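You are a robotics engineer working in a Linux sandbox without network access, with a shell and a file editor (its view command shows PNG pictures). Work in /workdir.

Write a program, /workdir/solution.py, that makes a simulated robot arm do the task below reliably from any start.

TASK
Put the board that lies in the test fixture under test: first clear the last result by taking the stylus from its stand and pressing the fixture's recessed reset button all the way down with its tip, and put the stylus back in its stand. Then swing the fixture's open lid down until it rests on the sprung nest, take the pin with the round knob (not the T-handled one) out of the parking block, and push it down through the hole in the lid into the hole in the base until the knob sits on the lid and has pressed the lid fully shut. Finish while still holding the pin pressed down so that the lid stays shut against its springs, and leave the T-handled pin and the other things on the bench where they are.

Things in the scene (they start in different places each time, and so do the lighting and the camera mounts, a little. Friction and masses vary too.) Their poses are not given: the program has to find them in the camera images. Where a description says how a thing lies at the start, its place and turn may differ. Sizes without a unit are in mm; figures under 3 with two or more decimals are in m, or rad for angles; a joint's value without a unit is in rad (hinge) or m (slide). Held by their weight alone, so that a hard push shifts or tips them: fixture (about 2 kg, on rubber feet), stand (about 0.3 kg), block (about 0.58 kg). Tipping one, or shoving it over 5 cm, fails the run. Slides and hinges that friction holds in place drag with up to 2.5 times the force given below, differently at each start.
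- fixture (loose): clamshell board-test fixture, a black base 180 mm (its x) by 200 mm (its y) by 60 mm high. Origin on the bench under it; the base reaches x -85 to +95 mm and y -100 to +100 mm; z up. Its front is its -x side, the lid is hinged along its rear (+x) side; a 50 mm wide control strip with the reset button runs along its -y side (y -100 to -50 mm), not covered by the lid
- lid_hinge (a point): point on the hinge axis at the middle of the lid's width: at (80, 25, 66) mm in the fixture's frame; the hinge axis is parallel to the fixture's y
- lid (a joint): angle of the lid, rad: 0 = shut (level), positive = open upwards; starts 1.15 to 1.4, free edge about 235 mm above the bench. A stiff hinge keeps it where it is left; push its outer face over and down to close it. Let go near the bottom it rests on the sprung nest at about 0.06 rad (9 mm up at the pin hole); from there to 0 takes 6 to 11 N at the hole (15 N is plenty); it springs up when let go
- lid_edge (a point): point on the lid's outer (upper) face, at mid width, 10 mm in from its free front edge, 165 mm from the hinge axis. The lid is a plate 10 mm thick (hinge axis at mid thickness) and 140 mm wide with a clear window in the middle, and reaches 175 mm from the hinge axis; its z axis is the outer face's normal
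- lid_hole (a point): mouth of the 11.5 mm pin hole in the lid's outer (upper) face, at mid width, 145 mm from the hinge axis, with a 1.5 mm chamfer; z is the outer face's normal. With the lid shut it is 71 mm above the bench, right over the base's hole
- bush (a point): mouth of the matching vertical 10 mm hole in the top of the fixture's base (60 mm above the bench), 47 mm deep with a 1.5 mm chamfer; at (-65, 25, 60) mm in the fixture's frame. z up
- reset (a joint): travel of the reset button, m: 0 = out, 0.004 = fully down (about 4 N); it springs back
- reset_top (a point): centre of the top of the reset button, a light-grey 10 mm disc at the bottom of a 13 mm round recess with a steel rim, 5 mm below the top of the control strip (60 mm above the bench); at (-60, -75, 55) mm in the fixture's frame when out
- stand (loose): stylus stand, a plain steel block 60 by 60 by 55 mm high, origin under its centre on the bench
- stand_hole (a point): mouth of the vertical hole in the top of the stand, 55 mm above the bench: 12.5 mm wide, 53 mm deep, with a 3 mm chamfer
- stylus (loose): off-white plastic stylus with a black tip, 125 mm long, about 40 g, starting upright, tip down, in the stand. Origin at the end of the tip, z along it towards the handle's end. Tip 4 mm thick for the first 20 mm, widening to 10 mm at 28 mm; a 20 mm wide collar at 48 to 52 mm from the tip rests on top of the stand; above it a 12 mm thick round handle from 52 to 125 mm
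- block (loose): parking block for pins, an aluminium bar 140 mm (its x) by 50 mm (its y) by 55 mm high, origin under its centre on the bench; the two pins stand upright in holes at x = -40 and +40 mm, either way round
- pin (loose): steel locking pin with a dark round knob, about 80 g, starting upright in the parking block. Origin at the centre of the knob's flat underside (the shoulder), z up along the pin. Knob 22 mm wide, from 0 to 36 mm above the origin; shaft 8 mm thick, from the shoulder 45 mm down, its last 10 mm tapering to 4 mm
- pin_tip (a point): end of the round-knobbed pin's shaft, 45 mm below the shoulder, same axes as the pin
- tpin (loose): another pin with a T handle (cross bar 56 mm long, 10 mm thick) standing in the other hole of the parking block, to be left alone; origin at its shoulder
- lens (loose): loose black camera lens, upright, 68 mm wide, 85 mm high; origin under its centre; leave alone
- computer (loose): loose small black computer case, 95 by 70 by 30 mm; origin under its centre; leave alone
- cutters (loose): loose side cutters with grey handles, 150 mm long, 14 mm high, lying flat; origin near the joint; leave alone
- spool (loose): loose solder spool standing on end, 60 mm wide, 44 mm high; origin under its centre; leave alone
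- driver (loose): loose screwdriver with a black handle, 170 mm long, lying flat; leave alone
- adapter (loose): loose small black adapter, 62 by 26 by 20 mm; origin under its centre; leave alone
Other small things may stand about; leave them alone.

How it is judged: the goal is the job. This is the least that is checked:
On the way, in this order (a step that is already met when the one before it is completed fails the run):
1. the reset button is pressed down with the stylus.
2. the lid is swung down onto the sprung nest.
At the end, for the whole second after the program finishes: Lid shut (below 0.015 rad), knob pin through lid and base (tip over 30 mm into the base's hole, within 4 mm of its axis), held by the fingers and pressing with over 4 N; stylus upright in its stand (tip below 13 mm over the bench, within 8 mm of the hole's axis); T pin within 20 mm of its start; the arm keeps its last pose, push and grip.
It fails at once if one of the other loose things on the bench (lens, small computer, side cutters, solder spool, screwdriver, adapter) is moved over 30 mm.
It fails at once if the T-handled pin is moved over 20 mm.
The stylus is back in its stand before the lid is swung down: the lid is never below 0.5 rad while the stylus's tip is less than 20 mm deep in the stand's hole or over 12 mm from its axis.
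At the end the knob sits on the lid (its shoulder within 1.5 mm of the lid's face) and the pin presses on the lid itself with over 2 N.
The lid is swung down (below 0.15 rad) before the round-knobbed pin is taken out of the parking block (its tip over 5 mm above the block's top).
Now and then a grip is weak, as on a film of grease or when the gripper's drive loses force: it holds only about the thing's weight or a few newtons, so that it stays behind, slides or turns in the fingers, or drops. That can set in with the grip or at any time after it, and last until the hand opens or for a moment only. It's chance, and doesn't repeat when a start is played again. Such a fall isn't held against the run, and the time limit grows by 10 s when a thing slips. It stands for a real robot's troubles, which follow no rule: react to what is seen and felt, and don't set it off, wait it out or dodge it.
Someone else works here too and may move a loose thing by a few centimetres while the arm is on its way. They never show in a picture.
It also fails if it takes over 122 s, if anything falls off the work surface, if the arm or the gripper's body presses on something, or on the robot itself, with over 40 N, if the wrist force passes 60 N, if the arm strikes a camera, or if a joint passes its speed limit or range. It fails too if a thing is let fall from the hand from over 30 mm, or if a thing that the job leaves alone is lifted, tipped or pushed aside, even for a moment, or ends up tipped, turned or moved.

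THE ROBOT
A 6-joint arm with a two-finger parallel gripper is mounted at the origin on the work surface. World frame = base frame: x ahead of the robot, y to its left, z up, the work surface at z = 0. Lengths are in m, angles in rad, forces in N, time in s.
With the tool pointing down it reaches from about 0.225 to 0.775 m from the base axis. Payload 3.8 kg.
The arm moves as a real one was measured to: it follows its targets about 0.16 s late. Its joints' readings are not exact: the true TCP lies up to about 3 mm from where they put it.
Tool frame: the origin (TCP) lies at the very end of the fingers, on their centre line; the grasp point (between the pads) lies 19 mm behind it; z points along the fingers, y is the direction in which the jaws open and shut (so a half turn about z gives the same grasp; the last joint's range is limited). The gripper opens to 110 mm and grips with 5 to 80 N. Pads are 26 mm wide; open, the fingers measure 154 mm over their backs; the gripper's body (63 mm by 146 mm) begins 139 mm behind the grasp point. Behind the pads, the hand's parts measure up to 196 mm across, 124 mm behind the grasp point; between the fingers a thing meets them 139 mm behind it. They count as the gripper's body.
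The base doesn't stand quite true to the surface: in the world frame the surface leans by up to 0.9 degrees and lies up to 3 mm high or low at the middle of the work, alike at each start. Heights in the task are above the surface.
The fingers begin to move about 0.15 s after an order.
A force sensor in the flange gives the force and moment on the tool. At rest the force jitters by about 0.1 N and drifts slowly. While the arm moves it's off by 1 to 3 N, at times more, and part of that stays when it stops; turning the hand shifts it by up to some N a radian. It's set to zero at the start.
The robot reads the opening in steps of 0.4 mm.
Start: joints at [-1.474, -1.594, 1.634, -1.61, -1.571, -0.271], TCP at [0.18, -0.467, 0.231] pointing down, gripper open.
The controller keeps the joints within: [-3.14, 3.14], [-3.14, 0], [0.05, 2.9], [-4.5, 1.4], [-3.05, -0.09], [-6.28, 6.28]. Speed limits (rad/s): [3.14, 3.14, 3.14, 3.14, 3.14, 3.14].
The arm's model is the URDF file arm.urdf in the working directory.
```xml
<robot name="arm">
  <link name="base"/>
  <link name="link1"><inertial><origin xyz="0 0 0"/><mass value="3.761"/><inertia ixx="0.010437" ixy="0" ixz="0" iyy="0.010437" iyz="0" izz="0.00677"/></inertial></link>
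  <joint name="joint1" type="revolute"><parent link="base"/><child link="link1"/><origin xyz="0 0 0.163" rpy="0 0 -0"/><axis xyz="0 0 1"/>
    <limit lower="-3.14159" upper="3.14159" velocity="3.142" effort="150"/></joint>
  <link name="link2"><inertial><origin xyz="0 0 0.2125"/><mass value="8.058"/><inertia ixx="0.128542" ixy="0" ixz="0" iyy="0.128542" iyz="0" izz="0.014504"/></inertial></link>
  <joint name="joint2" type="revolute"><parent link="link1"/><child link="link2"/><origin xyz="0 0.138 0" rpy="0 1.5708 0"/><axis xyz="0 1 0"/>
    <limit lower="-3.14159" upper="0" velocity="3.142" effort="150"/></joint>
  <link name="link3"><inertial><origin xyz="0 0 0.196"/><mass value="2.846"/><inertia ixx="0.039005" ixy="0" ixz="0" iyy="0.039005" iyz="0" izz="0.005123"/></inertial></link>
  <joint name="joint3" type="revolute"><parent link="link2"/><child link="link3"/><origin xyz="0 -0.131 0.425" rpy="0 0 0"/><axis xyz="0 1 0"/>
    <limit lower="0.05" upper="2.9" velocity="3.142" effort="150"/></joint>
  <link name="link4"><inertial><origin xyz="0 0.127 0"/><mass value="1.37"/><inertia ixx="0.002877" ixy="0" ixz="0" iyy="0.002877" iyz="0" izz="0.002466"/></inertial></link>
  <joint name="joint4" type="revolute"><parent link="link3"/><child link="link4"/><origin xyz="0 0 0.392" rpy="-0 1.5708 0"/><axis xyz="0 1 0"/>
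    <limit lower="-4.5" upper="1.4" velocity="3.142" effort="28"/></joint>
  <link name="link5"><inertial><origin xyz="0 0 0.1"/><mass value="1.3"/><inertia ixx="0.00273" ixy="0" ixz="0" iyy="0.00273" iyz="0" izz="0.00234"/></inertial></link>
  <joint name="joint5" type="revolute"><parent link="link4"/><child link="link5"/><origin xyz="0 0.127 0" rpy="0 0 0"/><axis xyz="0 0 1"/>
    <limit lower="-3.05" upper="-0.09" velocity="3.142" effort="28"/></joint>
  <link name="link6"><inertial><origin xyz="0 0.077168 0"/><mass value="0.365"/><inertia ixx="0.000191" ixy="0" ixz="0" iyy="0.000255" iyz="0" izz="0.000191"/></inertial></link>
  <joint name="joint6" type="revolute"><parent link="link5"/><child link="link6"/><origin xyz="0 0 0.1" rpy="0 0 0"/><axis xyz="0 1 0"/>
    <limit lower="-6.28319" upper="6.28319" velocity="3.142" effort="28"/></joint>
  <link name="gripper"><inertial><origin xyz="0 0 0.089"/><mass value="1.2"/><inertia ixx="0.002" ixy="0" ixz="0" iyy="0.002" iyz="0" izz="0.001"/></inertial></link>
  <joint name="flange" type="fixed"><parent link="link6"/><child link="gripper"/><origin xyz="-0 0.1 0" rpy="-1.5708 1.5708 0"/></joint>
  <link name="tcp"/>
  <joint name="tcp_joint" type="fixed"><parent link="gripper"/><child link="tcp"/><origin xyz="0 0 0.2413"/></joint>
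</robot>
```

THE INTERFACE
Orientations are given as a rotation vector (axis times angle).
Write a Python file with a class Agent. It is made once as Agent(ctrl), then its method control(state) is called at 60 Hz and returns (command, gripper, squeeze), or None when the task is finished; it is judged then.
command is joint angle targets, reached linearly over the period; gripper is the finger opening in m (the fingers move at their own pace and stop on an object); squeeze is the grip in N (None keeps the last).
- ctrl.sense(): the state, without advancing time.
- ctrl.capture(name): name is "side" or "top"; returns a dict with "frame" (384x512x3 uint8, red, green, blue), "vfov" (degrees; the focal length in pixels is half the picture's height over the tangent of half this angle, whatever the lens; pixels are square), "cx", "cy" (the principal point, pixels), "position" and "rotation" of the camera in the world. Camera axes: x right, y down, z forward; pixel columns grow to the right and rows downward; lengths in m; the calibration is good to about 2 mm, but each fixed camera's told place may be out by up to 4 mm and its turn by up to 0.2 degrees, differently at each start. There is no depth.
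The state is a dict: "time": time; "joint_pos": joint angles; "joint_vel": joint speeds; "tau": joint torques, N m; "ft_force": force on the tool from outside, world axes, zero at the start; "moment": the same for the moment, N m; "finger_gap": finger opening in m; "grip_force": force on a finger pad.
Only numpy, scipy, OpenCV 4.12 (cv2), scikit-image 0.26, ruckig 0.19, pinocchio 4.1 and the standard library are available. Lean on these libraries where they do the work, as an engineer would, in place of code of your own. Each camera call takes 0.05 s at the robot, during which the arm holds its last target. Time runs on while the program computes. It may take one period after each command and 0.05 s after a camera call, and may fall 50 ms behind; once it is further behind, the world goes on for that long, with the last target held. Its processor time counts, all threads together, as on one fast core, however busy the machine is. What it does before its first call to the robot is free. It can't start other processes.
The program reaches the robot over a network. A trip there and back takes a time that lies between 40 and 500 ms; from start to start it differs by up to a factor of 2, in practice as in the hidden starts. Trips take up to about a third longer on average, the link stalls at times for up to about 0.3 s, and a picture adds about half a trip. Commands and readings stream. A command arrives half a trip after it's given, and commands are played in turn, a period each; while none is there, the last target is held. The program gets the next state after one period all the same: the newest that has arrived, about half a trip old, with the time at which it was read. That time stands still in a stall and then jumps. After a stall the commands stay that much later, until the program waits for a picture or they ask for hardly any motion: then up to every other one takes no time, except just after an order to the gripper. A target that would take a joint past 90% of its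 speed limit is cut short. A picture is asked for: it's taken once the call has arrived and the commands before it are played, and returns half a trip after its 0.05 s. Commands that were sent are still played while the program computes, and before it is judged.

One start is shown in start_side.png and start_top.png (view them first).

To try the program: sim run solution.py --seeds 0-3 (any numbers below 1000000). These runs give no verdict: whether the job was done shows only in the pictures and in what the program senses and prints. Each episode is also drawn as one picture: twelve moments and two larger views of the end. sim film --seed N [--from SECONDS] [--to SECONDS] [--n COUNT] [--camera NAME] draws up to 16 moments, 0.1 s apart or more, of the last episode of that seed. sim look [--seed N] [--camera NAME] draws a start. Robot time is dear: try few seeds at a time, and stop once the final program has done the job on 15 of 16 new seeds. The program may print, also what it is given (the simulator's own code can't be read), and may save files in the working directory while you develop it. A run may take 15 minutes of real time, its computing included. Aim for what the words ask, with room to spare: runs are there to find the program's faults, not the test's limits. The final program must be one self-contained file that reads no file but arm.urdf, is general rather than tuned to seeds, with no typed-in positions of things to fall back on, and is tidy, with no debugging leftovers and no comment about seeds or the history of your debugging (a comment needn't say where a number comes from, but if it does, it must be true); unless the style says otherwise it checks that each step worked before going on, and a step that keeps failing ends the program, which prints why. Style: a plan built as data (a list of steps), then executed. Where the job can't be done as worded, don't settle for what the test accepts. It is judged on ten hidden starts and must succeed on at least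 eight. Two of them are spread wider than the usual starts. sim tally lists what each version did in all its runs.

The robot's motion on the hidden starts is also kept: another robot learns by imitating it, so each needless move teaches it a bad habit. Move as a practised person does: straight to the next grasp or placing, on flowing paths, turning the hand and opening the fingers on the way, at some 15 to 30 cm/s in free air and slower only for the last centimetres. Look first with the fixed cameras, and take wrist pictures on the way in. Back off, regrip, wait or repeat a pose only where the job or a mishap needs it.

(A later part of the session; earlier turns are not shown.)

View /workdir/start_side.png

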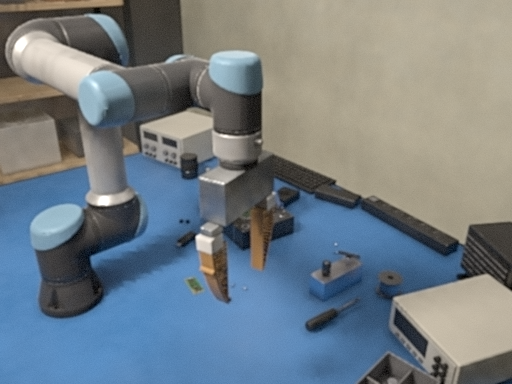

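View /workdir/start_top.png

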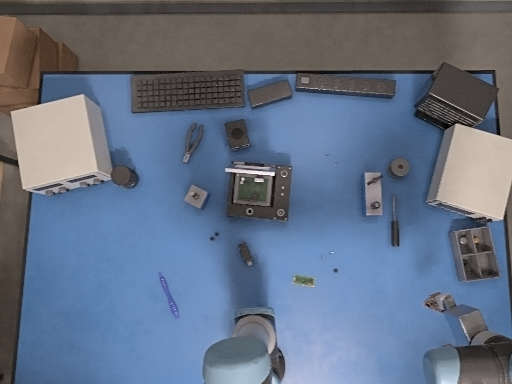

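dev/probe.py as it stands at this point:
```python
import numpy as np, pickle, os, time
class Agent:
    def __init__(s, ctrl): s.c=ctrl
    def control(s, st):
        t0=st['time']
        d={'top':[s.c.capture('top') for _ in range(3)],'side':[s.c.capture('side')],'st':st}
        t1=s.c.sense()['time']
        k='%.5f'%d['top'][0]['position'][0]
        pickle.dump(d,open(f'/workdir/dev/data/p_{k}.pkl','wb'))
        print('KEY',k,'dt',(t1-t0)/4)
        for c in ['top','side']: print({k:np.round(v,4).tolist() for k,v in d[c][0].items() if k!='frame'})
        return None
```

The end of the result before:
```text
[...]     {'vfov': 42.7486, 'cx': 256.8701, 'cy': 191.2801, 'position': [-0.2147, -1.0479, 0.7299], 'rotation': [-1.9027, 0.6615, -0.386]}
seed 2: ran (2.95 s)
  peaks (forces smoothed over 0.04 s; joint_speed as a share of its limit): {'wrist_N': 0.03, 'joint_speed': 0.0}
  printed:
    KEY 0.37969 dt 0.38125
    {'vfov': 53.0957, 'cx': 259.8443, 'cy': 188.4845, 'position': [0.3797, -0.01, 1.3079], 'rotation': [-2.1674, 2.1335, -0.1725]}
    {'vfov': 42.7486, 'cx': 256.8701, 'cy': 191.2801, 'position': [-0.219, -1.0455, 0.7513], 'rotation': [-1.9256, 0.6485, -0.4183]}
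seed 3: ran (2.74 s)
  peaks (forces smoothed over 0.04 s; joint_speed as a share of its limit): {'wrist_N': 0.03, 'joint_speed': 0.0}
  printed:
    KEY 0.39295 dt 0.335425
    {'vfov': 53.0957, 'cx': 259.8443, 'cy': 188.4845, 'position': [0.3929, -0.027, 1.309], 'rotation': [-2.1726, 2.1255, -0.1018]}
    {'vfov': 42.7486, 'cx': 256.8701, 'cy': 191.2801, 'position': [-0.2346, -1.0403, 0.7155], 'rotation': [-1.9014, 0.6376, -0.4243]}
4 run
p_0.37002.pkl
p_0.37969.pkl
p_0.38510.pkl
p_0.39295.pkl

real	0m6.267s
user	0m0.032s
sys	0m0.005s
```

```bash
cd /workdir; sed -i 's/range(3)/range(1)/; s#/4)#/2)#; /for c in/d' dev/probe.py; sim run dev/probe.py --seeds 4-15 | grep KEY | tee dev/keys.txt
python3 - <<'E'
import os
keys=['0.38510','0.37002','0.37969','0.39295']+[l.split()[1] for l in open('dev/keys.txt')]
for i,k in enumerate(keys): os.rename(f'dev/data/p_{k}.pkl',f'dev/data/s{i}.pkl')
E
cat > dev/edge.py <<'E'
import pickle,numpy as np,cv2
for s in range(6):
    d=pickle.load(open(f'dev/data/s{s}.pkl','rb'))
    f=d['top'][0]['frame'].astype(float); g=f.mean(2)
    pts=[]
    for x in list(range(85,112))+list(range(240,275))+list(range(400,415)):
        c=g[55:85,x]; i=np.argmin(c[1:-1])+1
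        pts.append((x,55+i+0.5*(c[i-1]-c[i+1])/(c[i-1]-2*c[i]+c[i+1])))
    pts=np.array(pts); m=[np.median(pts[(pts[:,0]>=a)&(pts[:,0]<b)],0) for a,b in [(85,112),(240,275),(400,415)]]
    print(np.round(m,2).tolist(), m[1][1]-np.interp(m[1][0],[m[0][0],m[2][0]],[m[0][1],m[2][1]]))
print(d['st'])
cv2.imwrite('dev/z.png',cv2.resize(d['top'][0]['frame'][...,::-1],None,fx=3.5,fy=3.5,interpolation=cv2.INTER_CUBIC))
E
python3 dev/edge.py
```

View /workdir/dev/z.png

```text
    KEY 0.37065 dt 0.42915
    KEY 0.37895 dt 0.30415
    KEY 0.40700 dt 0.2875
    KEY 0.36735 dt 0.3875
    KEY 0.40099 dt 0.28335
    KEY 0.37807 dt 0.34165
    KEY 0.40561 dt 0.25415
    KEY 0.37701 dt 0.27915
    KEY 0.38963 dt 0.27085
    KEY 0.40329 dt 0.2625
    KEY 0.40043 dt 0.4
    KEY 0.37529 dt 0.425
[[98.0, 69.43], [257.0, 69.51], [407.0, 68.44]] 0.5927349148404915
[[98.0, 76.45], [257.0, 74.0], [407.0, 71.35]] 0.17240437816698773
[[98.0, 67.73], [257.0, 71.49], [407.0, 76.0]] -0.499126841292167
[[98.0, 62.6], [257.0, 64.66], [407.0, 67.21]] -0.3089493270149575
[[98.0, 74.11], [257.0, 75.45], [407.0, 77.27]] -0.2837946303965708
[[98.0, 69.48], [257.0, 68.49], [407.0, 68.41]] -0.441704045051182
{'time': 0.0, 'joint_pos': array([-1.474284, -1.594308,  1.633812, -1.610328, -1.570788, -0.271332]), 'joint_vel': array([ 2.22497344e-04,  8.23734720e-04, -1.53734332e-04, -1.07457376e-03,
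        4.70607343e-04,  5.16234459e-05]), 'tau': array([-3.00392094e-01, -2.30071583e+01, -2.46040609e+01, -2.83632693e+00,
       -5.00631551e-03,  1.65609418e-03]), 'ft_force': array([0., 0., 0.]), 'moment': array([-0.0060684 , -0.00213432, -0.00051772]), 'grip_force': 0.0, 'finger_gap': 0.110495}
```

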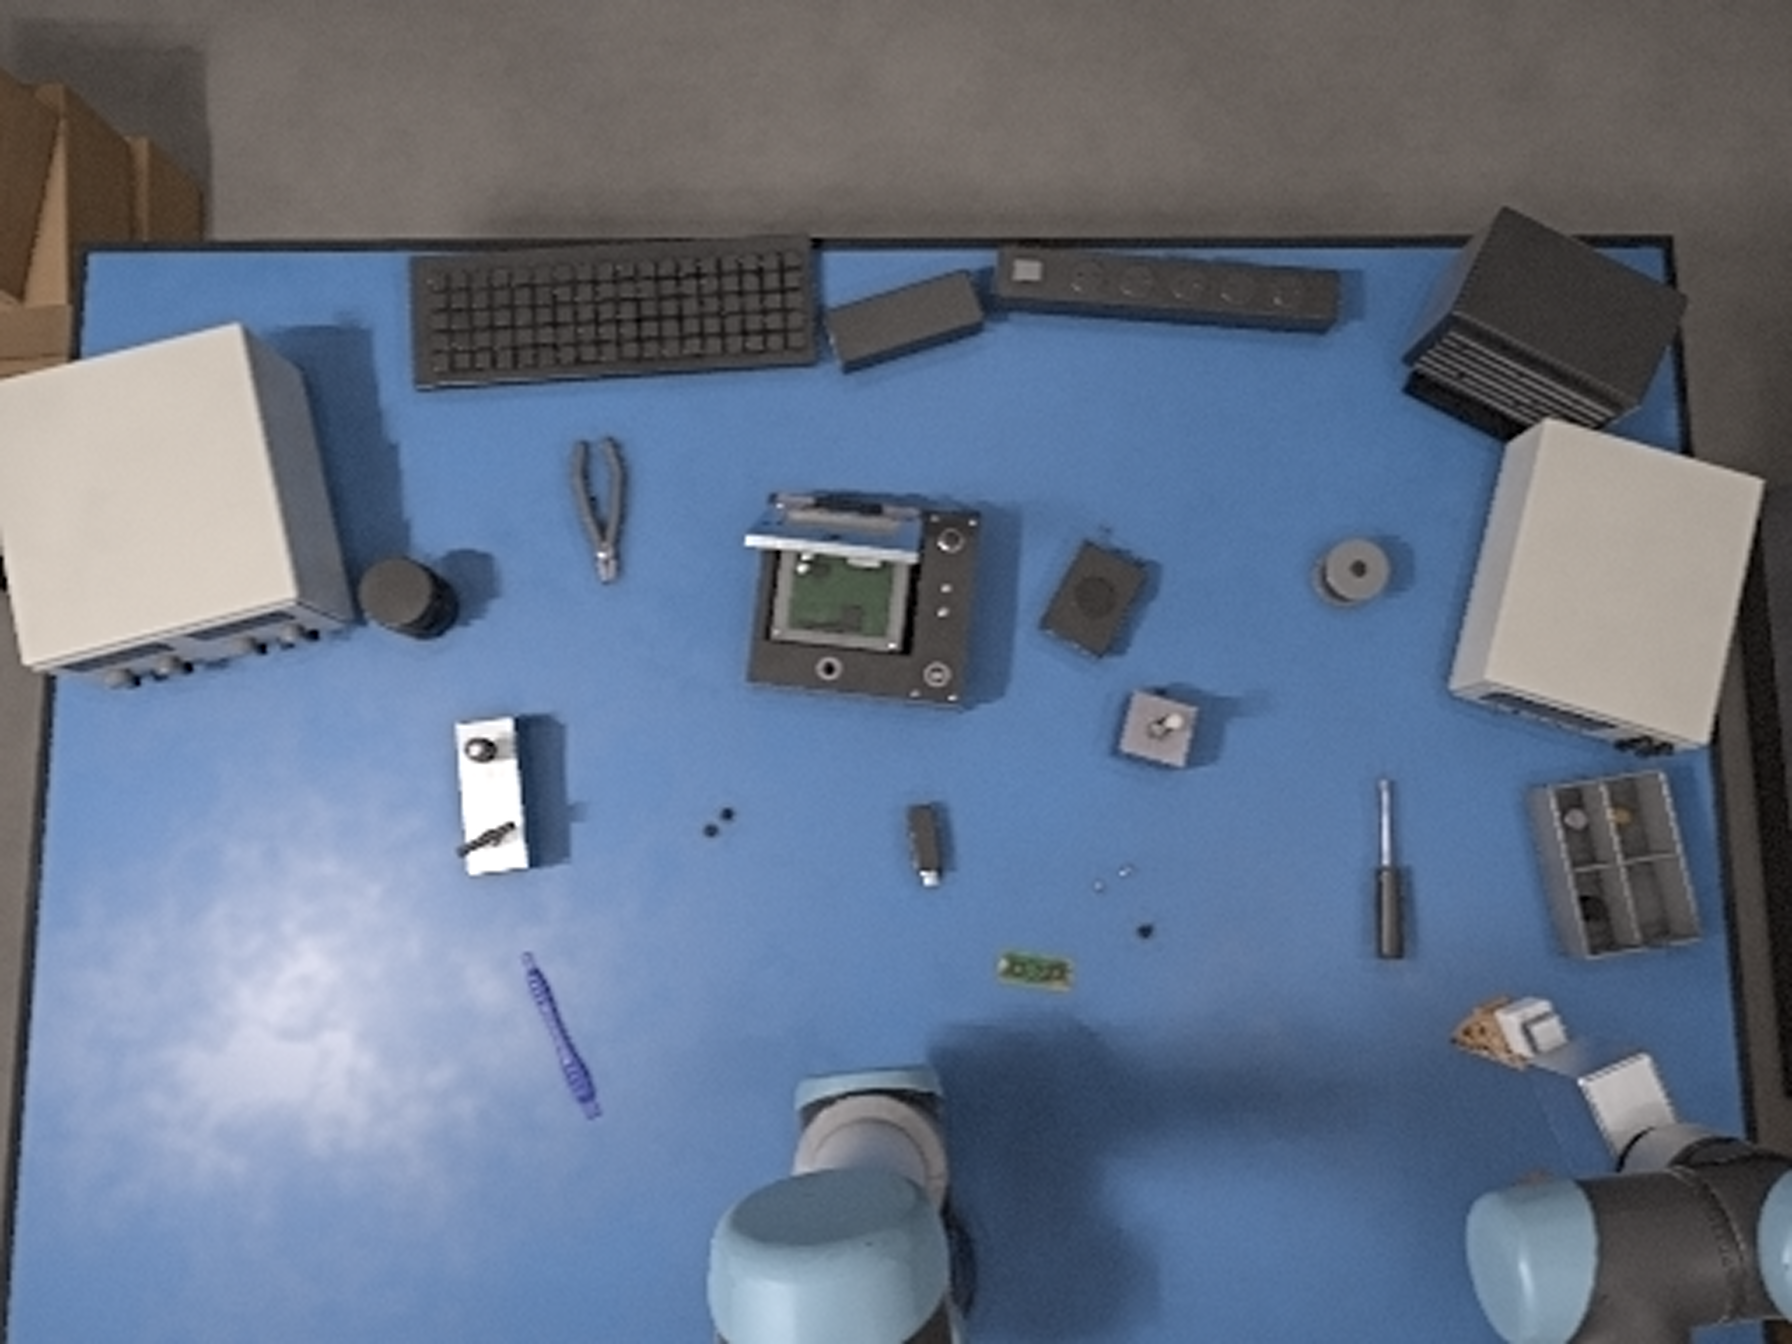

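```bash
cd /workdir; cat > dev/v0.py <<'E'
import pickle,numpy as np,cv2,time
from scipy.spatial.transform import Rotation as Rot
class View:
    def __init__(s,c):
        s.img=c['frame'].astype(np.float32); s.p=np.array(c['position']); s.R=Rot.from_rotvec(c['rotation']).as_matrix()
        s.f=192/np.tan(np.radians(c['vfov'])/2); s.c=np.array([c['cx'],c['cy']])
    def proj(s,P):
        q=(P-s.p)@s.R; return q[...,:2]/q[...,2:]*s.f+s.c
    def sample(s,P):
        uv=s.proj(P).astype(np.float32); return cv2.remap(s.img,uv[...,0],uv[...,1],cv2.INTER_CUBIC)
    def patch(s,x,y,a,z,hx,hy,r):
        u,v=np.meshgrid(np.arange(hx,-hx-1e-9,-r),np.arange(hy,-hy-1e-9,-r),indexing='ij')
        P=np.stack([x+np.cos(a)*u-np.sin(a)*v,y+np.sin(a)*u+np.cos(a)*v,0*u+z],-1); return s.sample(P),P
def coarse(v,hx,hy,yaws,dark=False):
    r=.003; im,P=v.patch(.5,0,0,.057,.28,.48,r)
    b=(im[...,2]-im[...,0])/(im[...,2]+im[...,0]+10); g=np.clip((.24-b)/.14,0,1)
    best=(-9,)
    n=int((np.hypot(hx,hy)+.015)/r); u,w=np.meshgrid(np.arange(n,-n-1,-1)*r,np.arange(n,-n-1,-1)*r,indexing='ij')
    for a in yaws:
        d=np.maximum(abs(np.cos(a)*u+np.sin(a)*w)-hx,abs(-np.sin(a)*u+np.cos(a)*w)-hy)
        i=(d<0)&(d>-.009); o=(d>0)&(d<.009); k=i/i.sum()-o/o.sum()
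        sc=cv2.filter2D(g,-1,k); j=np.unravel_index(sc.argmax(),sc.shape)
        if sc[j]>best[0]: best=(sc[j],*P[j][:2],a)
    return best
if __name__=='__main__':
    A,B,C=[],[],[]
    for s in range(16):
        v=View(pickle.load(open(f'dev/data/s{s}.pkl','rb'))['top'][0]); t=time.time()
        a=coarse(v,.03,.03,np.radians(np.arange(-45,45,7.5))); b=coarse(v,.07,.025,np.radians(np.arange(-90,90,4))); c=coarse(v,.09,.1,np.radians(np.arange(-45,45,3)))
        print(s,np.round(a,3),np.round(b,3),np.round(c,3),round(time.time()-t,2))
        A.append(v.patch(*a[1:],.055,.05,.05,.0004)[0]);B.append(v.patch(*b[1:],.055,.09,.05,.0004)[0]);C.append(v.patch(*c[1:],.06,.11,.12,.0005)[0])
    w=lambda n,x:cv2.imwrite(n,np.clip(x,0,255)[...,::-1].astype(np.uint8))
    w('dev/a.png',np.vstack([np.hstack(A[:8]),np.hstack(A[8:]),np.hstack(B[:8]),np.hstack(B[8:])]))
    w('dev/b.png',np.vstack([np.hstack(C[i*4:i*4+4]) for i in range(3)]))
E
python3 dev/v0.py
```

View /workdir/dev/a.png

View /workdir/dev/b.png

```text
0 [0.759 0.561 0.237 0.   ] [0.631 0.603 0.237 0.035] [ 0.633  0.582 -0.072 -0.262] 0.31
1 [ 0.728  0.585 -0.18   0.   ] [ 0.66   0.627 -0.18   0.035] [0.621 0.603 0.132 0.262] 0.28
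2 [ 0.672  0.633 -0.441  0.   ] [ 0.755  0.561 -0.339 -0.175] [ 0.662  0.576 -0.021 -0.209] 0.28
3 [ 0.768  0.609 -0.279  0.393] [0.588 0.483 0.303 0.105] [ 0.621  0.642 -0.     0.   ] 0.29
4 [0.722 0.492 0.396 0.   ] [ 0.693  0.45   0.396 -0.035] [ 0.591  0.549  0.087 -0.262] 0.29
5 [ 0.837  0.486 -0.249 -0.262] [0.479 0.435 0.363 0.105] [ 0.628  0.612  0.021 -0.105] 0.3
6 [0.72  0.411 0.273 0.393] [ 0.631  0.537 -0.276 -0.244] [ 0.616  0.585  0.018 -0.052] 0.29
7 [0.784 0.495 0.306 0.393] [ 0.751  0.594 -0.303 -0.105] [ 0.577  0.6   -0.048 -0.157] 0.29
8 [ 0.758  0.417 -0.381 -0.654] [ 0.731  0.567  0.186 -0.524] [ 0.611  0.54  -0.057  0.157] 0.3
9 [ 0.628  0.654 -0.429  0.   ] [ 0.597  0.522 -0.207 -0.244] [ 0.613  0.606 -0.     0.157] 0.29
10 [ 0.744  0.465 -0.294 -0.131] [ 0.726  0.594  0.303 -0.035] [ 0.591  0.537 -0.03  -0.209] 0.27
11 [ 0.767  0.411 -0.42   0.   ] [ 0.612  0.561  0.18  -0.175] [ 0.544  0.579 -0.003 -0.262] 0.29
12 [0.725 0.639 0.27  0.393] [ 0.646  0.576 -0.285 -0.314] [ 0.647  0.585  0.072 -0.209] 0.3
13 [ 0.8    0.471 -0.405  0.131] [ 0.652  0.606  0.159 -0.593] [ 0.539  0.531 -0.012 -0.157] 0.29
14 [0.699 0.384 0.42  0.131] [ 0.697  0.498 -0.168  0.314] [0.589 0.561 0.009 0.209] 0.29
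15 [0.62  0.411 0.363 0.262] [0.646 0.45  0.372 0.244] [ 0.539  0.504  0.003 -0.262] 0.3
```

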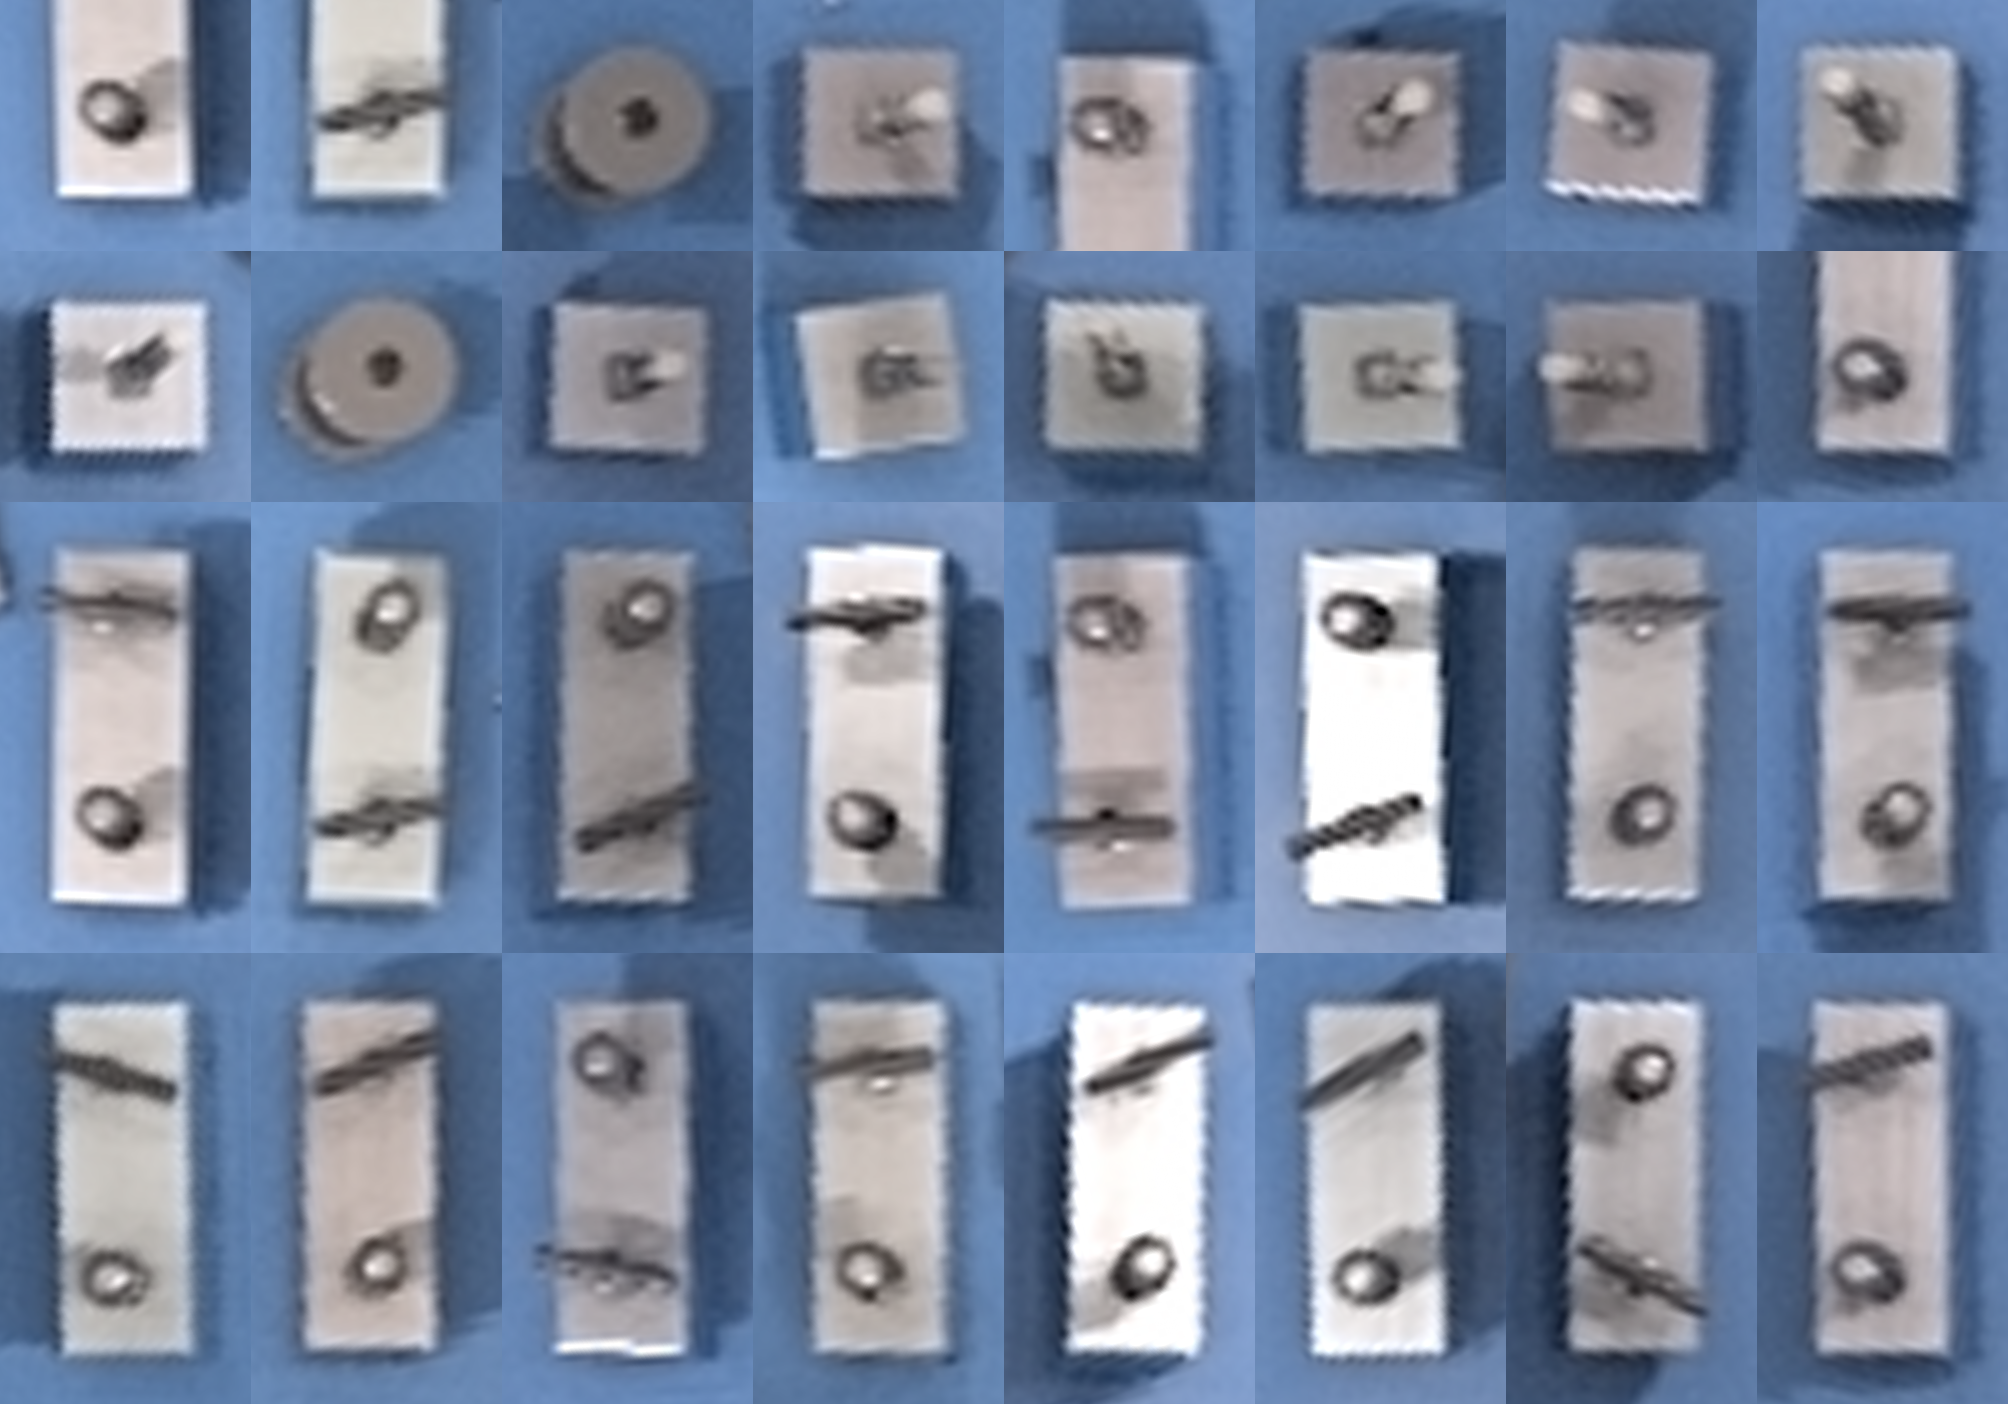

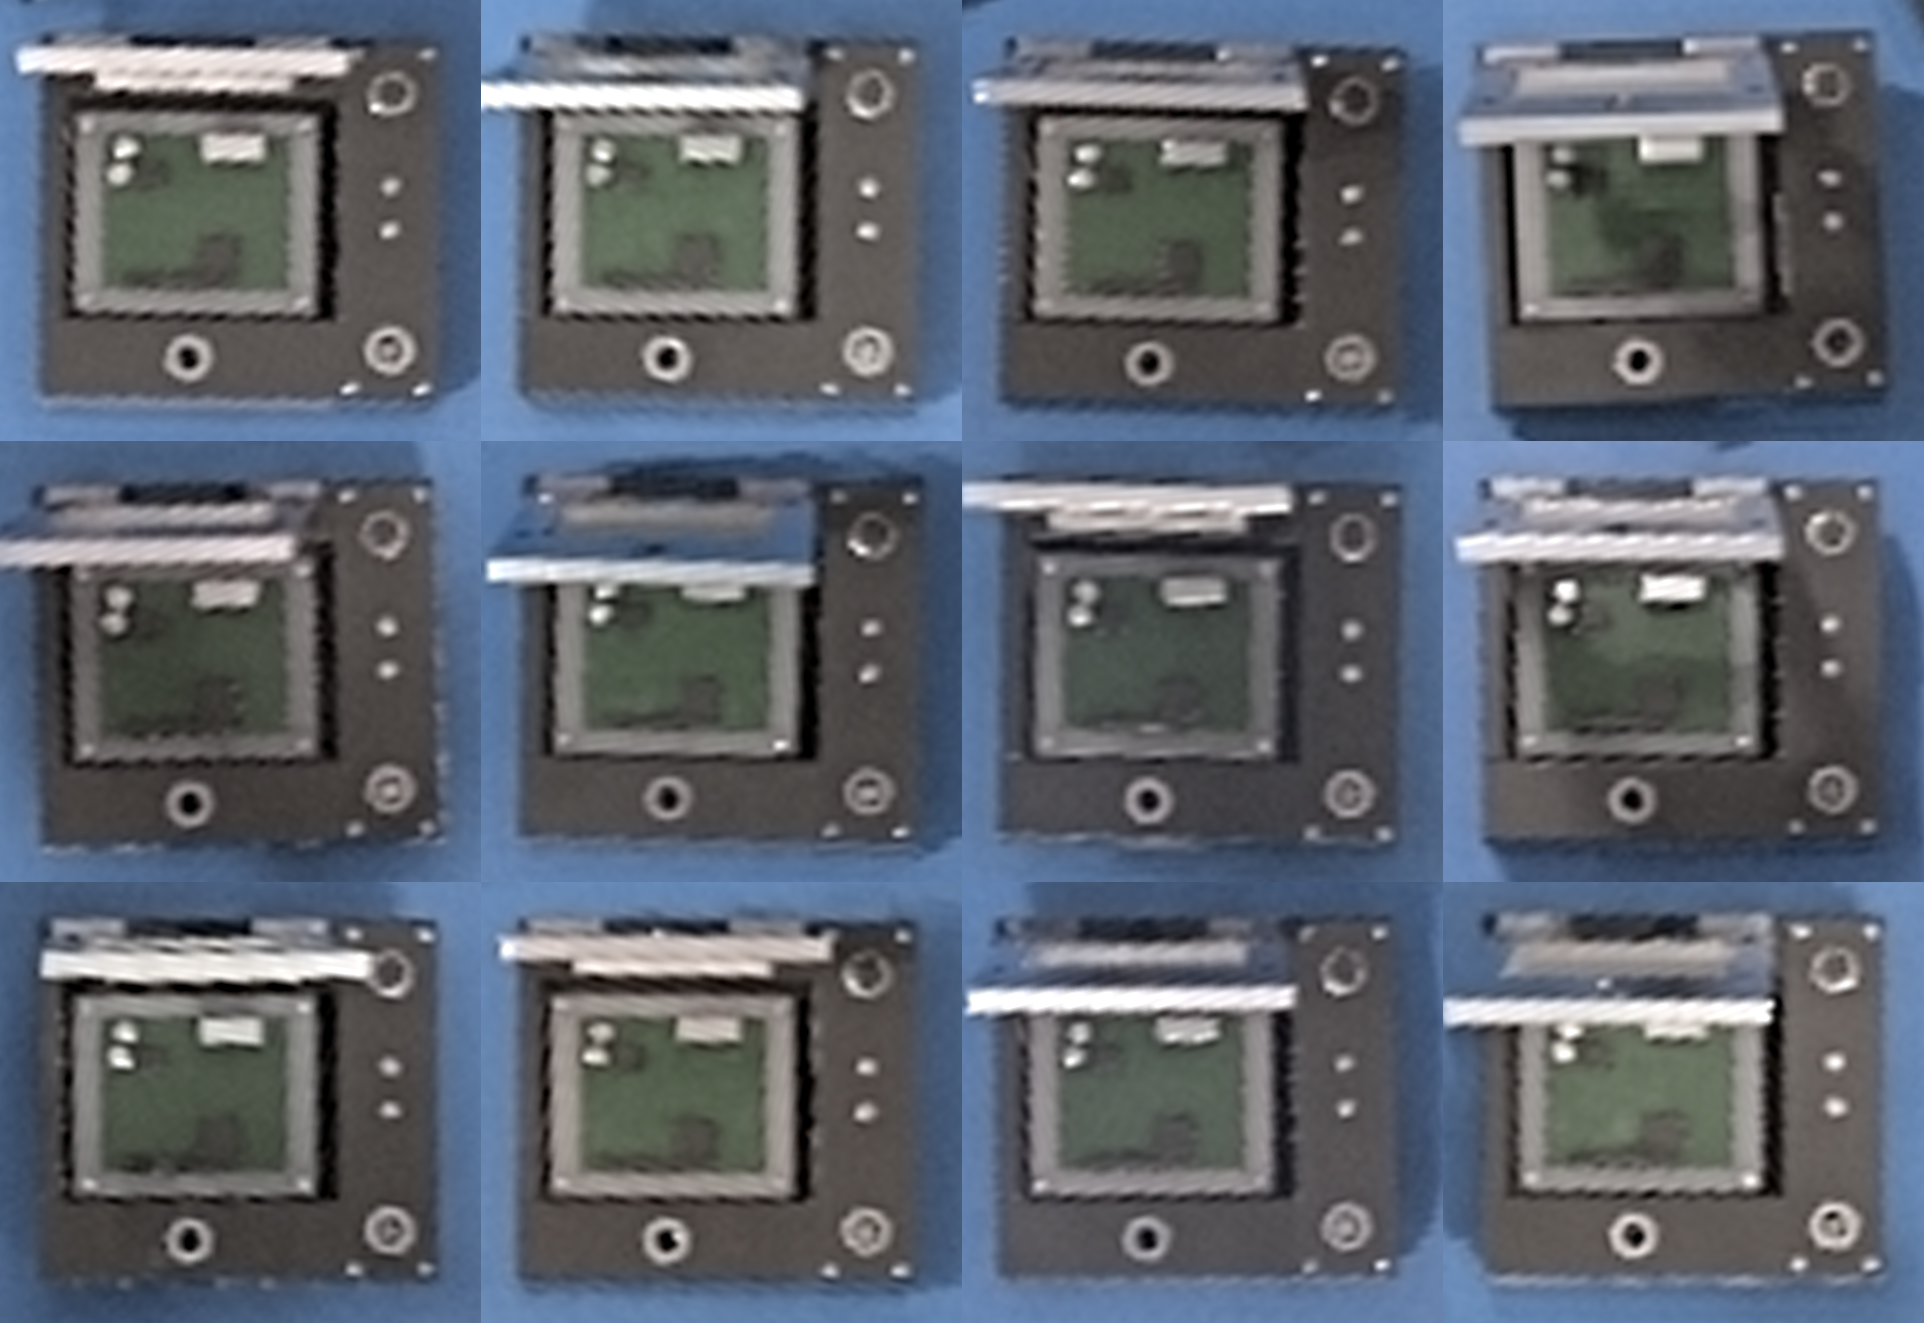

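```bash
cd /workdir; (for s in $(seq 24 143); do p=$(sim look --seed $s --camera top | cut -d' ' -f2); mv $p dev/look/top_$s.png; done) 
mkdir -p src; cat > src/a_vision.py <<'E'
"""Put a board under test: press reset with the stylus, shut the lid, pin it down.

The job is the list PLAN at the end of the file. Each step is a generator that yields once per
control period and raises StepFailed if its check shows that it did not work.
"""
from collections import deque
from dataclasses import dataclass

import cv2
import numpy as np
import pinocchio
import ruckig
from scipy.optimize import least_squares
from scipy.spatial.transform import Rotation

cv2.setNumThreads(1)

MM = 1e-3
PERIOD = 1 / 60
UP = np.array([0.0, 0.0, 1.0])


class StepFailed(Exception):
    """A step's check showed that it did not work."""


# ---------------------------------------------------------------- models of the things

def place(pose, points):
    """World coordinates of points given in the frame of a thing at pose (x, y, yaw)."""
    c, s = np.cos(pose[2]), np.sin(pose[2])
    return np.asarray(points) @ np.array([[c, s, 0], [-s, c, 0], [0, 0, 1]]) + [pose[0], pose[1], 0]


def rectangle_edges(half_x, half_y, z):
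    """Edge samples (x, y, z, and the direction from bright to dark) of a bright rectangle."""
    rows = []
    for side in (-1, 1):
        rows += [(x, side * half_y, z, 0, side, 0) for x in np.arange(4 * MM - half_x, half_x - 3 * MM, 4 * MM)]
        rows += [(side * half_x, y, z, side, 0, 0) for y in np.linspace(4 * MM - half_y, half_y - 4 * MM, 14)]
    return np.array(rows)


def circle_edges(centre, radius, bright_inside=True, count=16):
    angles = np.linspace(0, 2 * np.pi, count, endpoint=False)
    outward = np.column_stack([np.cos(angles), np.sin(angles), np.zeros(count)])
    return np.hstack([centre + radius * outward, outward if bright_inside else -outward])


def ring_edges(centre, inner, outer):
    return np.vstack([circle_edges(centre, outer), circle_edges(centre, inner, False, 8)])


@dataclass(frozen=True, eq=False)
class Shape:
    """A thing as seen from above: the rectangle of its top and the edges that give its pose."""
    name: str
    half_size: tuple
    height: float
    yaws: np.ndarray
    edges: np.ndarray
    centre_x: float = 0.0


HOLDER_HEIGHT = 55 * MM
RESET_RIM = np.array([-60, -75, 60]) * MM
BUSH = np.array([-65, 25, 60]) * MM
HINGE = np.array([80, 25, 66]) * MM
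LID_LENGTH, LID_HALF_THICKNESS, LID_HOLE_RADIUS = 175 * MM, 5 * MM, 145 * MM
LID_REST = 0.06


def lid_point(angle, radius, above=0.0):
    """Point over the lid's outer face, at mid width, in the fixture's frame."""
    along = np.array([-np.cos(angle), 0, np.sin(angle)])
    normal = np.array([np.sin(angle), 0, np.cos(angle)])
    return HINGE + radius * along + (LID_HALF_THICKNESS + above) * normal


LID_HOLE = lid_point(LID_REST, LID_HOLE_RADIUS)
CONTROL_STRIP = np.vstack([
    ring_edges(RESET_RIM, 6.5 * MM, 12 * MM),
    ring_edges(np.array([70, -75, 62]) * MM, 7.5 * MM, 12 * MM),
    circle_edges(np.array([22, -75, 62]) * MM, 4 * MM, count=8),
    circle_edges(np.array([0, -75, 62]) * MM, 4 * MM, count=8)])
FIXTURE_YAWS = np.radians(np.arange(-60, 61, 5))
OPEN_FIXTURE = Shape("fixture", (90 * MM, 100 * MM), 60 * MM, FIXTURE_YAWS,
                     np.vstack([CONTROL_STRIP, ring_edges(BUSH, 5.5 * MM, 11.5 * MM)]), 5 * MM)
SHUT_FIXTURE = Shape("fixture", (90 * MM, 100 * MM), 60 * MM, FIXTURE_YAWS,
                     np.vstack([CONTROL_STRIP, circle_edges(LID_HOLE, 6 * MM, False, 24)]), 5 * MM)
STAND = Shape("stand", (30 * MM, 30 * MM), HOLDER_HEIGHT, np.radians(np.arange(-45, 45, 10)),
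              rectangle_edges(30 * MM, 30 * MM, HOLDER_HEIGHT))
BLOCK = Shape("block", (70 * MM, 25 * MM), HOLDER_HEIGHT, np.radians(np.arange(-90, 90, 6)),
              rectangle_edges(70 * MM, 25 * MM, HOLDER_HEIGHT))
PIN_SEATS = np.array([[-40, 0, 55], [40, 0, 55]]) * MM


# ---------------------------------------------------------------- vision

GOOD_MATCH = 0.6


class Picture:
    """A calibrated camera frame that is read at world points."""

    def __init__(self, shot):
        self.rgb = shot["frame"].astype(np.float32)
        self.red, self.green, self.blue = cv2.split(self.rgb)
        self.position = np.asarray(shot["position"], float)
        self.rotation = Rotation.from_rotvec(shot["rotation"]).as_matrix()
        self.focal = len(self.rgb) / 2 / np.tan(np.radians(shot["vfov"]) / 2)
        self.centre = np.array([shot["cx"], shot["cy"]])

    def project(self, points):
        local = (points - self.position) @ self.rotation
        return local[..., :2] / local[..., 2:] * self.focal + self.centre

    def read(self, image, points):
        pixels = self.project(points).astype(np.float32)
        values = cv2.remap(image, pixels.reshape(-1, pixels.shape[-2], 2), None, cv2.INTER_CUBIC,
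                           borderMode=cv2.BORDER_REPLICATE)
        return values.reshape(pixels.shape[:-1])

    def contrast(self, bright, dark):
        """From -1 to 1: how clearly the first points are brighter than the second."""
        a, b = self.read(self.red, bright), self.read(self.red, dark)
        return np.tanh(8 * (a - b) / (np.abs(a + b) + 20))


def outline_candidates(picture, shape, centre, half_span, count):
    """Rough poses at which a rectangle of the shape's size stands out from the blue bench."""
    step = 4 * MM
    axes = [c + np.arange(-h, h, step) for c, h in zip(centre, half_span)]
    grid = np.stack(np.meshgrid(*axes, [shape.height], indexing="ij"), -1)[:, :, 0]
    greyness = picture.read(np.log(picture.red + 10) - 0.8 * np.log(picture.blue + 10), grid)
    reach = int(np.hypot(*shape.half_size) / step) + 4
    u, v = np.mgrid[-reach:reach + 1, -reach:reach + 1] * step
    scores = []
    for yaw in shape.yaws:
        c, s = np.cos(yaw), np.sin(yaw)
        outside = np.maximum(abs(c * u + s * v - shape.centre_x) - shape.half_size[0],
                             abs(c * v - s * u) - shape.half_size[1])
        inner, outer = abs(outside + 5 * MM) < 5 * MM, abs(outside - 5 * MM) < 5 * MM
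        scores.append(cv2.filter2D(greyness, -1, inner / inner.sum() - outer / outer.sum()))
    best, yaw_index = np.max(scores, 0), np.argmax(scores, 0)
    for _ in range(count):
        i, j = np.unravel_index(best.argmax(), best.shape)
        yield np.array([*grid[i, j, :2], shape.yaws[yaw_index[i, j]]])
        cv2.circle(best, (int(j), int(i)), 6, -1.0, -1)


def edge_match(picture, edges, pose):
    """Per edge sample, from -1 to 1: how well the picture shows it."""
    points, across = edges[:, :3], 2 * MM * edges[:, 3:]
    return picture.contrast(place(pose, points - across), place(pose, points + across))


def fit_edges(picture, edges, pose):
    """Refine a rough pose on the model's edges; returns the pose and how well it matches."""
    points, normals = edges[:, :3], edges[:, 3:]
    shifts = np.mgrid[-8:9:2, -8:9:2, 0:1].reshape(3, -1).T * MM
    turned = pose + np.outer(np.radians(np.arange(-6, 7, 1.5)), UP)
    sides = [np.array([place(p, points + d * normals) for p in turned])[:, None] + shifts[:, None]
             for d in (-2.5 * MM, 2.5 * MM)]
    score = picture.contrast(*sides).mean(-1)
    i, j = np.unravel_index(score.argmax(), score.shape)
    pose = turned[i] + shifts[j]
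    offsets = np.linspace(-4, 4, 33) * MM
    for _ in range(2):
        profiles = picture.read(picture.red, place(pose, points[:, None] + offsets[:, None] * normals[:, None]))
        fall = -np.gradient(profiles, axis=1)
        peak = np.maximum(fall - 0.5 * fall.max(1, keepdims=True), 0) + 1e-9
        found = place(pose, points + (peak @ offsets / peak.sum(1))[:, None] * normals)
        across = place((0, 0, pose[2]), normals)
        pose = least_squares(lambda p: ((place(p, points) - found) * across).sum(1) / MM, pose,
                             loss="cauchy", x_scale=[MM, MM, 0.02], max_nfev=6).x
    return pose, edge_match(picture, edges, pose).mean()


def locate(picture, shape, last=None, visible=slice(None)):
    """Pose of a thing: where it was last, else near there; anywhere in reach if it is new."""
    edges = shape.edges[visible]
    if last is None:
        candidates = outline_candidates(picture, shape, (0.5, 0), (0.36, 0.62), 8)
    else:
        pose, match = fit_edges(picture, edges, last)
        if match > GOOD_MATCH + 0.15:
            return pose, match
        candidates = [last, *outline_candidates(picture, shape, last[:2], [max(shape.half_size) + 0.1] * 2, 4)]
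    fits = sorted((fit_edges(picture, edges, c) for c in candidates), key=lambda fit: -fit[1])
    return fits


def crossbar_evidence(picture, seat):
    """How clearly a dark bar lies across the top of the pin that stands at this seat."""
    arm = np.array([[[r, side, 33] for r in range(14, 25, 2)] for side in (0, -9, 9)]) * MM
    angles = np.radians(np.arange(0, 360, 6))
    blue = picture.read(picture.blue, np.array([seat + place((0, 0, a), arm) for a in angles])).mean(-1)
    ridge = 1 - blue[:, 0] / blue[:, 1:].min(1)
    return ridge.reshape(2, -1).min(0).max()


def open_lid_angle(picture, pose):
    """Angle at which the lid's bright free edge is seen."""
    angles = np.arange(1.05, 1.5, 0.01)
    width = np.outer(np.linspace(-65, 65, 27) * MM, [0, 1, 0])
    edge = np.array([lid_point(a, LID_LENGTH, -LID_HALF_THICKNESS) + width for a in angles])
    brightness = np.quantile(picture.read(picture.red, place(pose, edge)), 0.15, axis=1)
    return angles[np.convolve(brightness, np.ones(5), "same").argmax()]
E
cat > dev/tv.py <<'E'
import sys,pickle,time; sys.path.insert(0,'src')
from a_vision import *
sh=[pickle.load(open(f'dev/data/s{s}.pkl','rb'))['top'][0] for s in range(16)]
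nom=dict(sh[0]); nom['position']=np.mean([s['position'] for s in sh],0); nom['rotation']=np.mean([s['rotation'] for s in sh],0)
T=[];M=[]
for s in range(144):
    c=sh[s] if s<16 else dict(nom,frame=cv2.imread(f'dev/look/top_{s}.png')[...,::-1])
    p=Picture(c); t=time.process_time(); o=[]; P=[]
    for S in (OPEN_FIXTURE,STAND,BLOCK):
        f=locate(p,S); P.append(f[0][0]); sec=[m for q,m in f if np.hypot(*(q-f[0][0])[:2])>.01][0]
        o+=[*f[0][0],f[0][1],sec]
    e=[crossbar_evidence(p,x) for x in place(P[2],PIN_SEATS)]; a=open_lid_angle(p,P[0])
    o+=[min(e),max(e),a,time.process_time()-t]; M.append(o)
    if o[3]-o[4]<.25 or o[8]-o[9]<.15 or o[13]-o[14]<.15 or o[16]-o[15]<.15 or not 1.13<a<1.42: print(s,np.round(o,2).tolist())
M=np.array(M); np.set_printoptions(linewidth=200,precision=2,suppress=True)
print(np.quantile(M,[0,.05,.5,.95,1],axis=0))
# told-camera scatter from the static background
def rect(p,x,y):
    g=np.stack(np.meshgrid(x+np.arange(-.05,.05,.001),y+np.arange(-.07,.07,.001),[0.02],indexing='ij'),-1)[:,:,0]; return p.read(p.blue,g)
for x,y in [(.9,.35),(.93,-.2),(.24,-.14)]:
    r0=rect(Picture(sh[0]),x,y); d=[]
    for c in sh:
        try: d.append(cv2.findTransformECC(r0,rect(Picture(c),x,y),np.eye(2,3,dtype=np.float32),cv2.MOTION_TRANSLATION,(3,100,1e-5),None,15)[1][:,2])
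        except Exception: d.append([np.nan]*2)
    d=np.array(d); print((d-np.nanmean(d,0)).T.round(1))
E
python3 dev/tv.py
```

```text
10 [0.53, -0.03, -0.2, 0.88, 0.35, 0.46, -0.29, -0.16, 0.96, 0.46, 0.59, 0.3, -0.03, 0.87, 0.61, 0.02, 0.15, 1.28, 0.41]
14 [0.56, 0.01, 0.2, 0.95, 0.25, 0.38, 0.42, 0.15, 0.89, 0.46, 0.5, -0.17, 0.31, 0.93, 0.79, 0.01, 0.29, 1.31, 0.4]
24 [0.6, -0.07, -0.02, 0.89, 0.2, 0.45, -0.26, 0.24, 0.94, 0.5, 0.47, 0.34, 0.35, 0.68, 0.61, -0.05, 0.21, 1.29, 0.41]
27 [0.55, 0.01, -0.11, 0.92, 0.25, 0.42, 0.29, -0.07, 0.92, 0.57, 0.5, -0.33, 0.43, 0.92, 0.65, -0.0, 0.01, 1.38, 0.4]
28 [0.48, -0.06, -0.27, 0.91, 0.21, 0.4, -0.33, -0.15, 0.95, 0.51, 0.54, 0.22, 0.07, 0.9, 0.75, 0.01, 0.37, 1.17, 0.39]
35 [0.64, 0.0, 0.27, 0.88, 0.31, 0.67, 0.21, 0.26, 0.85, 0.5, 0.54, -0.42, 0.32, 0.84, 0.56, 0.05, 0.17, 1.18, 0.38]
37 [0.54, 0.01, 0.13, 0.92, 0.15, 0.49, -0.36, -0.38, 0.94, 0.55, 0.5, 0.24, -0.28, 0.86, 0.72, 0.01, 0.52, 1.26, 0.41]
44 [0.5, 0.03, 0.3, 0.96, 0.2, 0.43, -0.39, 0.01, 0.93, 0.5, 0.51, 0.25, 0.19, 0.93, 0.81, -0.07, 0.48, 1.19, 0.38]
61 [0.54, 0.01, 0.12, 0.94, 0.14, 0.45, 0.36, -0.35, 0.95, 0.42, 0.47, -0.22, 0.02, 0.92, 0.81, 0.02, 0.3, 1.28, 0.38]
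64 [0.62, 0.08, -0.08, 0.93, 0.31, 0.54, -0.19, -0.19, 0.93, 0.46, 0.45, 0.38, 0.3, 0.79, 0.54, 0.03, 0.17, 1.38, 0.39]
68 [0.52, 0.02, 0.1, 0.96, 0.2, 0.61, -0.27, 0.33, 0.93, 0.48, 0.42, 0.31, 0.58, 0.94, 0.58, 0.04, 0.35, 1.42, 0.35]
74 [0.51, -0.01, 0.09, 0.98, 0.22, 0.37, 0.32, 0.6, 0.93, 0.59, 0.44, -0.32, 0.23, 0.9, 0.77, -0.03, 0.26, 1.32, 0.37]
75 [0.48, 0.0, 0.13, 0.85, 0.2, 0.56, 0.22, 0.15, 0.96, 0.39, 0.51, -0.34, -0.61, 0.95, 0.81, -0.0, 0.46, 1.37, 0.4]
78 [0.59, 0.14, 0.2, 0.94, 0.32, 0.56, -0.24, 0.19, 0.91, 0.54, 0.49, 0.4, 0.29, 0.59, 0.46, 0.0, 0.59, 1.23, 0.41]
87 [0.57, -0.06, -0.0, 0.97, 0.22, 0.47, -0.36, 0.06, 0.96, 0.59, 0.58, 0.25, -0.52, 0.87, 0.54, 0.0, 0.11, 1.24, 0.39]
96 [0.59, -0.05, -0.01, 0.9, 0.25, 0.42, -0.29, 0.4, 0.95, 0.41, 0.86, 0.15, -1.52, 0.74, 0.69, 0.03, 0.15, 1.29, 0.38]
98 [0.64, -0.01, -0.14, 0.9, 0.19, 0.53, 0.17, -0.32, 0.96, 0.44, 0.47, -0.42, -0.28, 0.7, 0.62, 0.0, 0.29, 1.19, 0.34]
102 [0.56, 0.05, -0.09, 0.83, 0.25, 0.43, 0.35, 0.54, 0.93, 0.47, 0.48, -0.2, 0.26, 0.86, 0.74, -0.01, 0.52, 1.32, 0.37]
105 [0.64, -0.01, -0.01, 0.96, 0.19, 0.5, -0.18, 0.37, 0.95, 0.5, 0.35, 0.39, 0.01, 0.81, 0.51, 0.01, 0.07, 1.27, 0.37]
106 [0.62, -0.12, 0.01, 0.89, 0.21, 0.42, 0.31, -0.15, 0.87, 0.47, 0.46, -0.31, 0.43, 0.95, 0.81, 0.03, 0.33, 1.39, 0.38]
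108 [0.58, 0.02, -0.11, 0.95, 0.24, 0.37, -0.4, -0.21, 0.95, 0.55, 0.51, 0.2, -0.23, 0.84, 0.73, 0.03, 0.56, 1.24, 0.38]
110 [0.55, -0.01, 0.01, 0.96, 0.21, 0.51, -0.29, -0.4, 0.95, 0.58, 0.46, 0.34, -0.33, 0.94, 0.8, 0.04, 0.22, 1.22, 0.39]
113 [0.56, -0.05, 0.07, 0.85, 0.35, 0.55, 0.29, -0.49, 0.88, 0.46, 0.56, -0.3, -0.2, 0.94, 0.79, 0.0, 0.45, 1.27, 0.39]
114 [0.6, -0.05, 0.1, 0.95, 0.24, 0.38, 0.27, 0.46, 0.95, 0.48, 0.48, -0.32, 0.11, 0.91, 0.63, 0.03, 0.12, 1.29, 0.4]
115 [0.56, 0.01, 0.2, 0.94, 0.2, 0.57, -0.24, -0.19, 0.93, 0.52, 0.54, 0.35, 0.06, 0.82, 0.49, 0.03, 0.08, 1.16, 0.4]
117 [0.59, -0.07, -0.07, 0.96, 0.21, 0.51, 0.23, -0.41, 0.94, 0.45, 0.43, -0.38, -0.48, 0.89, 0.77, -0.01, 0.28, 1.29, 0.39]
121 [0.56, -0.03, 0.06, 0.91, 0.19, 0.52, -0.22, -0.26, 0.87, 0.57, 0.43, 0.4, 0.38, 0.9, 0.52, -0.05, 0.07, 1.32, 0.41]
125 [0.64, 0.07, -0.15, 0.97, 0.2, 0.36, 0.4, -0.06, 0.62, 0.48, 0.51, -0.18, -0.08, 0.92, 0.56, 0.02, 0.28, 1.18, 0.38]
127 [0.61, -0.05, 0.23, 0.88, 0.19, 0.45, -0.33, -0.32, 0.96, 0.37, 0.45, 0.27, 0.28, 0.91, 0.78, 0.0, 0.29, 1.24, 0.41]
130 [0.6, -0.05, -0.06, 0.8, 0.27, 0.5, 0.24, 0.15, 0.95, 0.54, 0.5, -0.38, 0.09, 0.83, 0.56, 0.03, 0.15, 1.35, 0.41]
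[[ 0.47 -0.15 -0.29  0.77  0.11  0.3  -0.42 -0.75  0.62  0.37  0.34 -0.42 -1.52  0.59  0.39 -0.1   0.01  1.14  0.34]
 [ 0.5  -0.1  -0.26  0.83  0.14  0.37 -0.37 -0.49  0.86  0.44  0.36 -0.4  -0.52  0.78  0.52 -0.05  0.15  1.17  0.36]
 [ 0.58 -0.01 -0.01  0.92  0.22  0.5   0.21  0.01  0.93  0.52  0.5  -0.2  -0.    0.91  0.61  0.    0.35  1.29  0.39]
 [ 0.63  0.11  0.27  0.97  0.32  0.64  0.39  0.46  0.97  0.6   0.63  0.39  0.54  0.95  0.78  0.04  0.52  1.38  0.42]
 [ 0.65  0.14  0.3   0.98  0.38  0.71  0.42  0.63  0.98  0.66  0.86  0.4   0.62  0.96  0.81  0.08  0.6   1.42  0.43]]
[[ 1.2  nan  1.2 -1.4  nan -1.   nan  nan -2.6  0.8 -1.9  nan  0.3  1.9  nan  1.6]
 [ 1.7  nan  5.1 -0.5  nan -2.9  nan  nan -1.6  3.  -2.6  nan -0.3  1.7  nan -3.6]]
[[  0.5   7.3   1.2  -3.3  -2.2   0.4  -0.9 -33.6  -4.    1.6  -1.5   0.1   2.3   2.4   nan  29.5]
 [  5.2  -2.    6.8  -3.7  -3.8   0.5   0.5 -16.7   2.    6.1   1.2  -3.8   3.1   4.6   nan   0.1]]
[[-0.3  nan -0.1 -4.1 -0.5  0.3  1.4 -2.8  nan  0.6  nan -1.7  2.9 -0.   2.   2.1]
 [ 1.7  nan  4.6  0.5 -2.6 -1.9 -0.  -1.   nan  3.8  nan -3.9  0.9  2.2 -3.  -1.2]]
```

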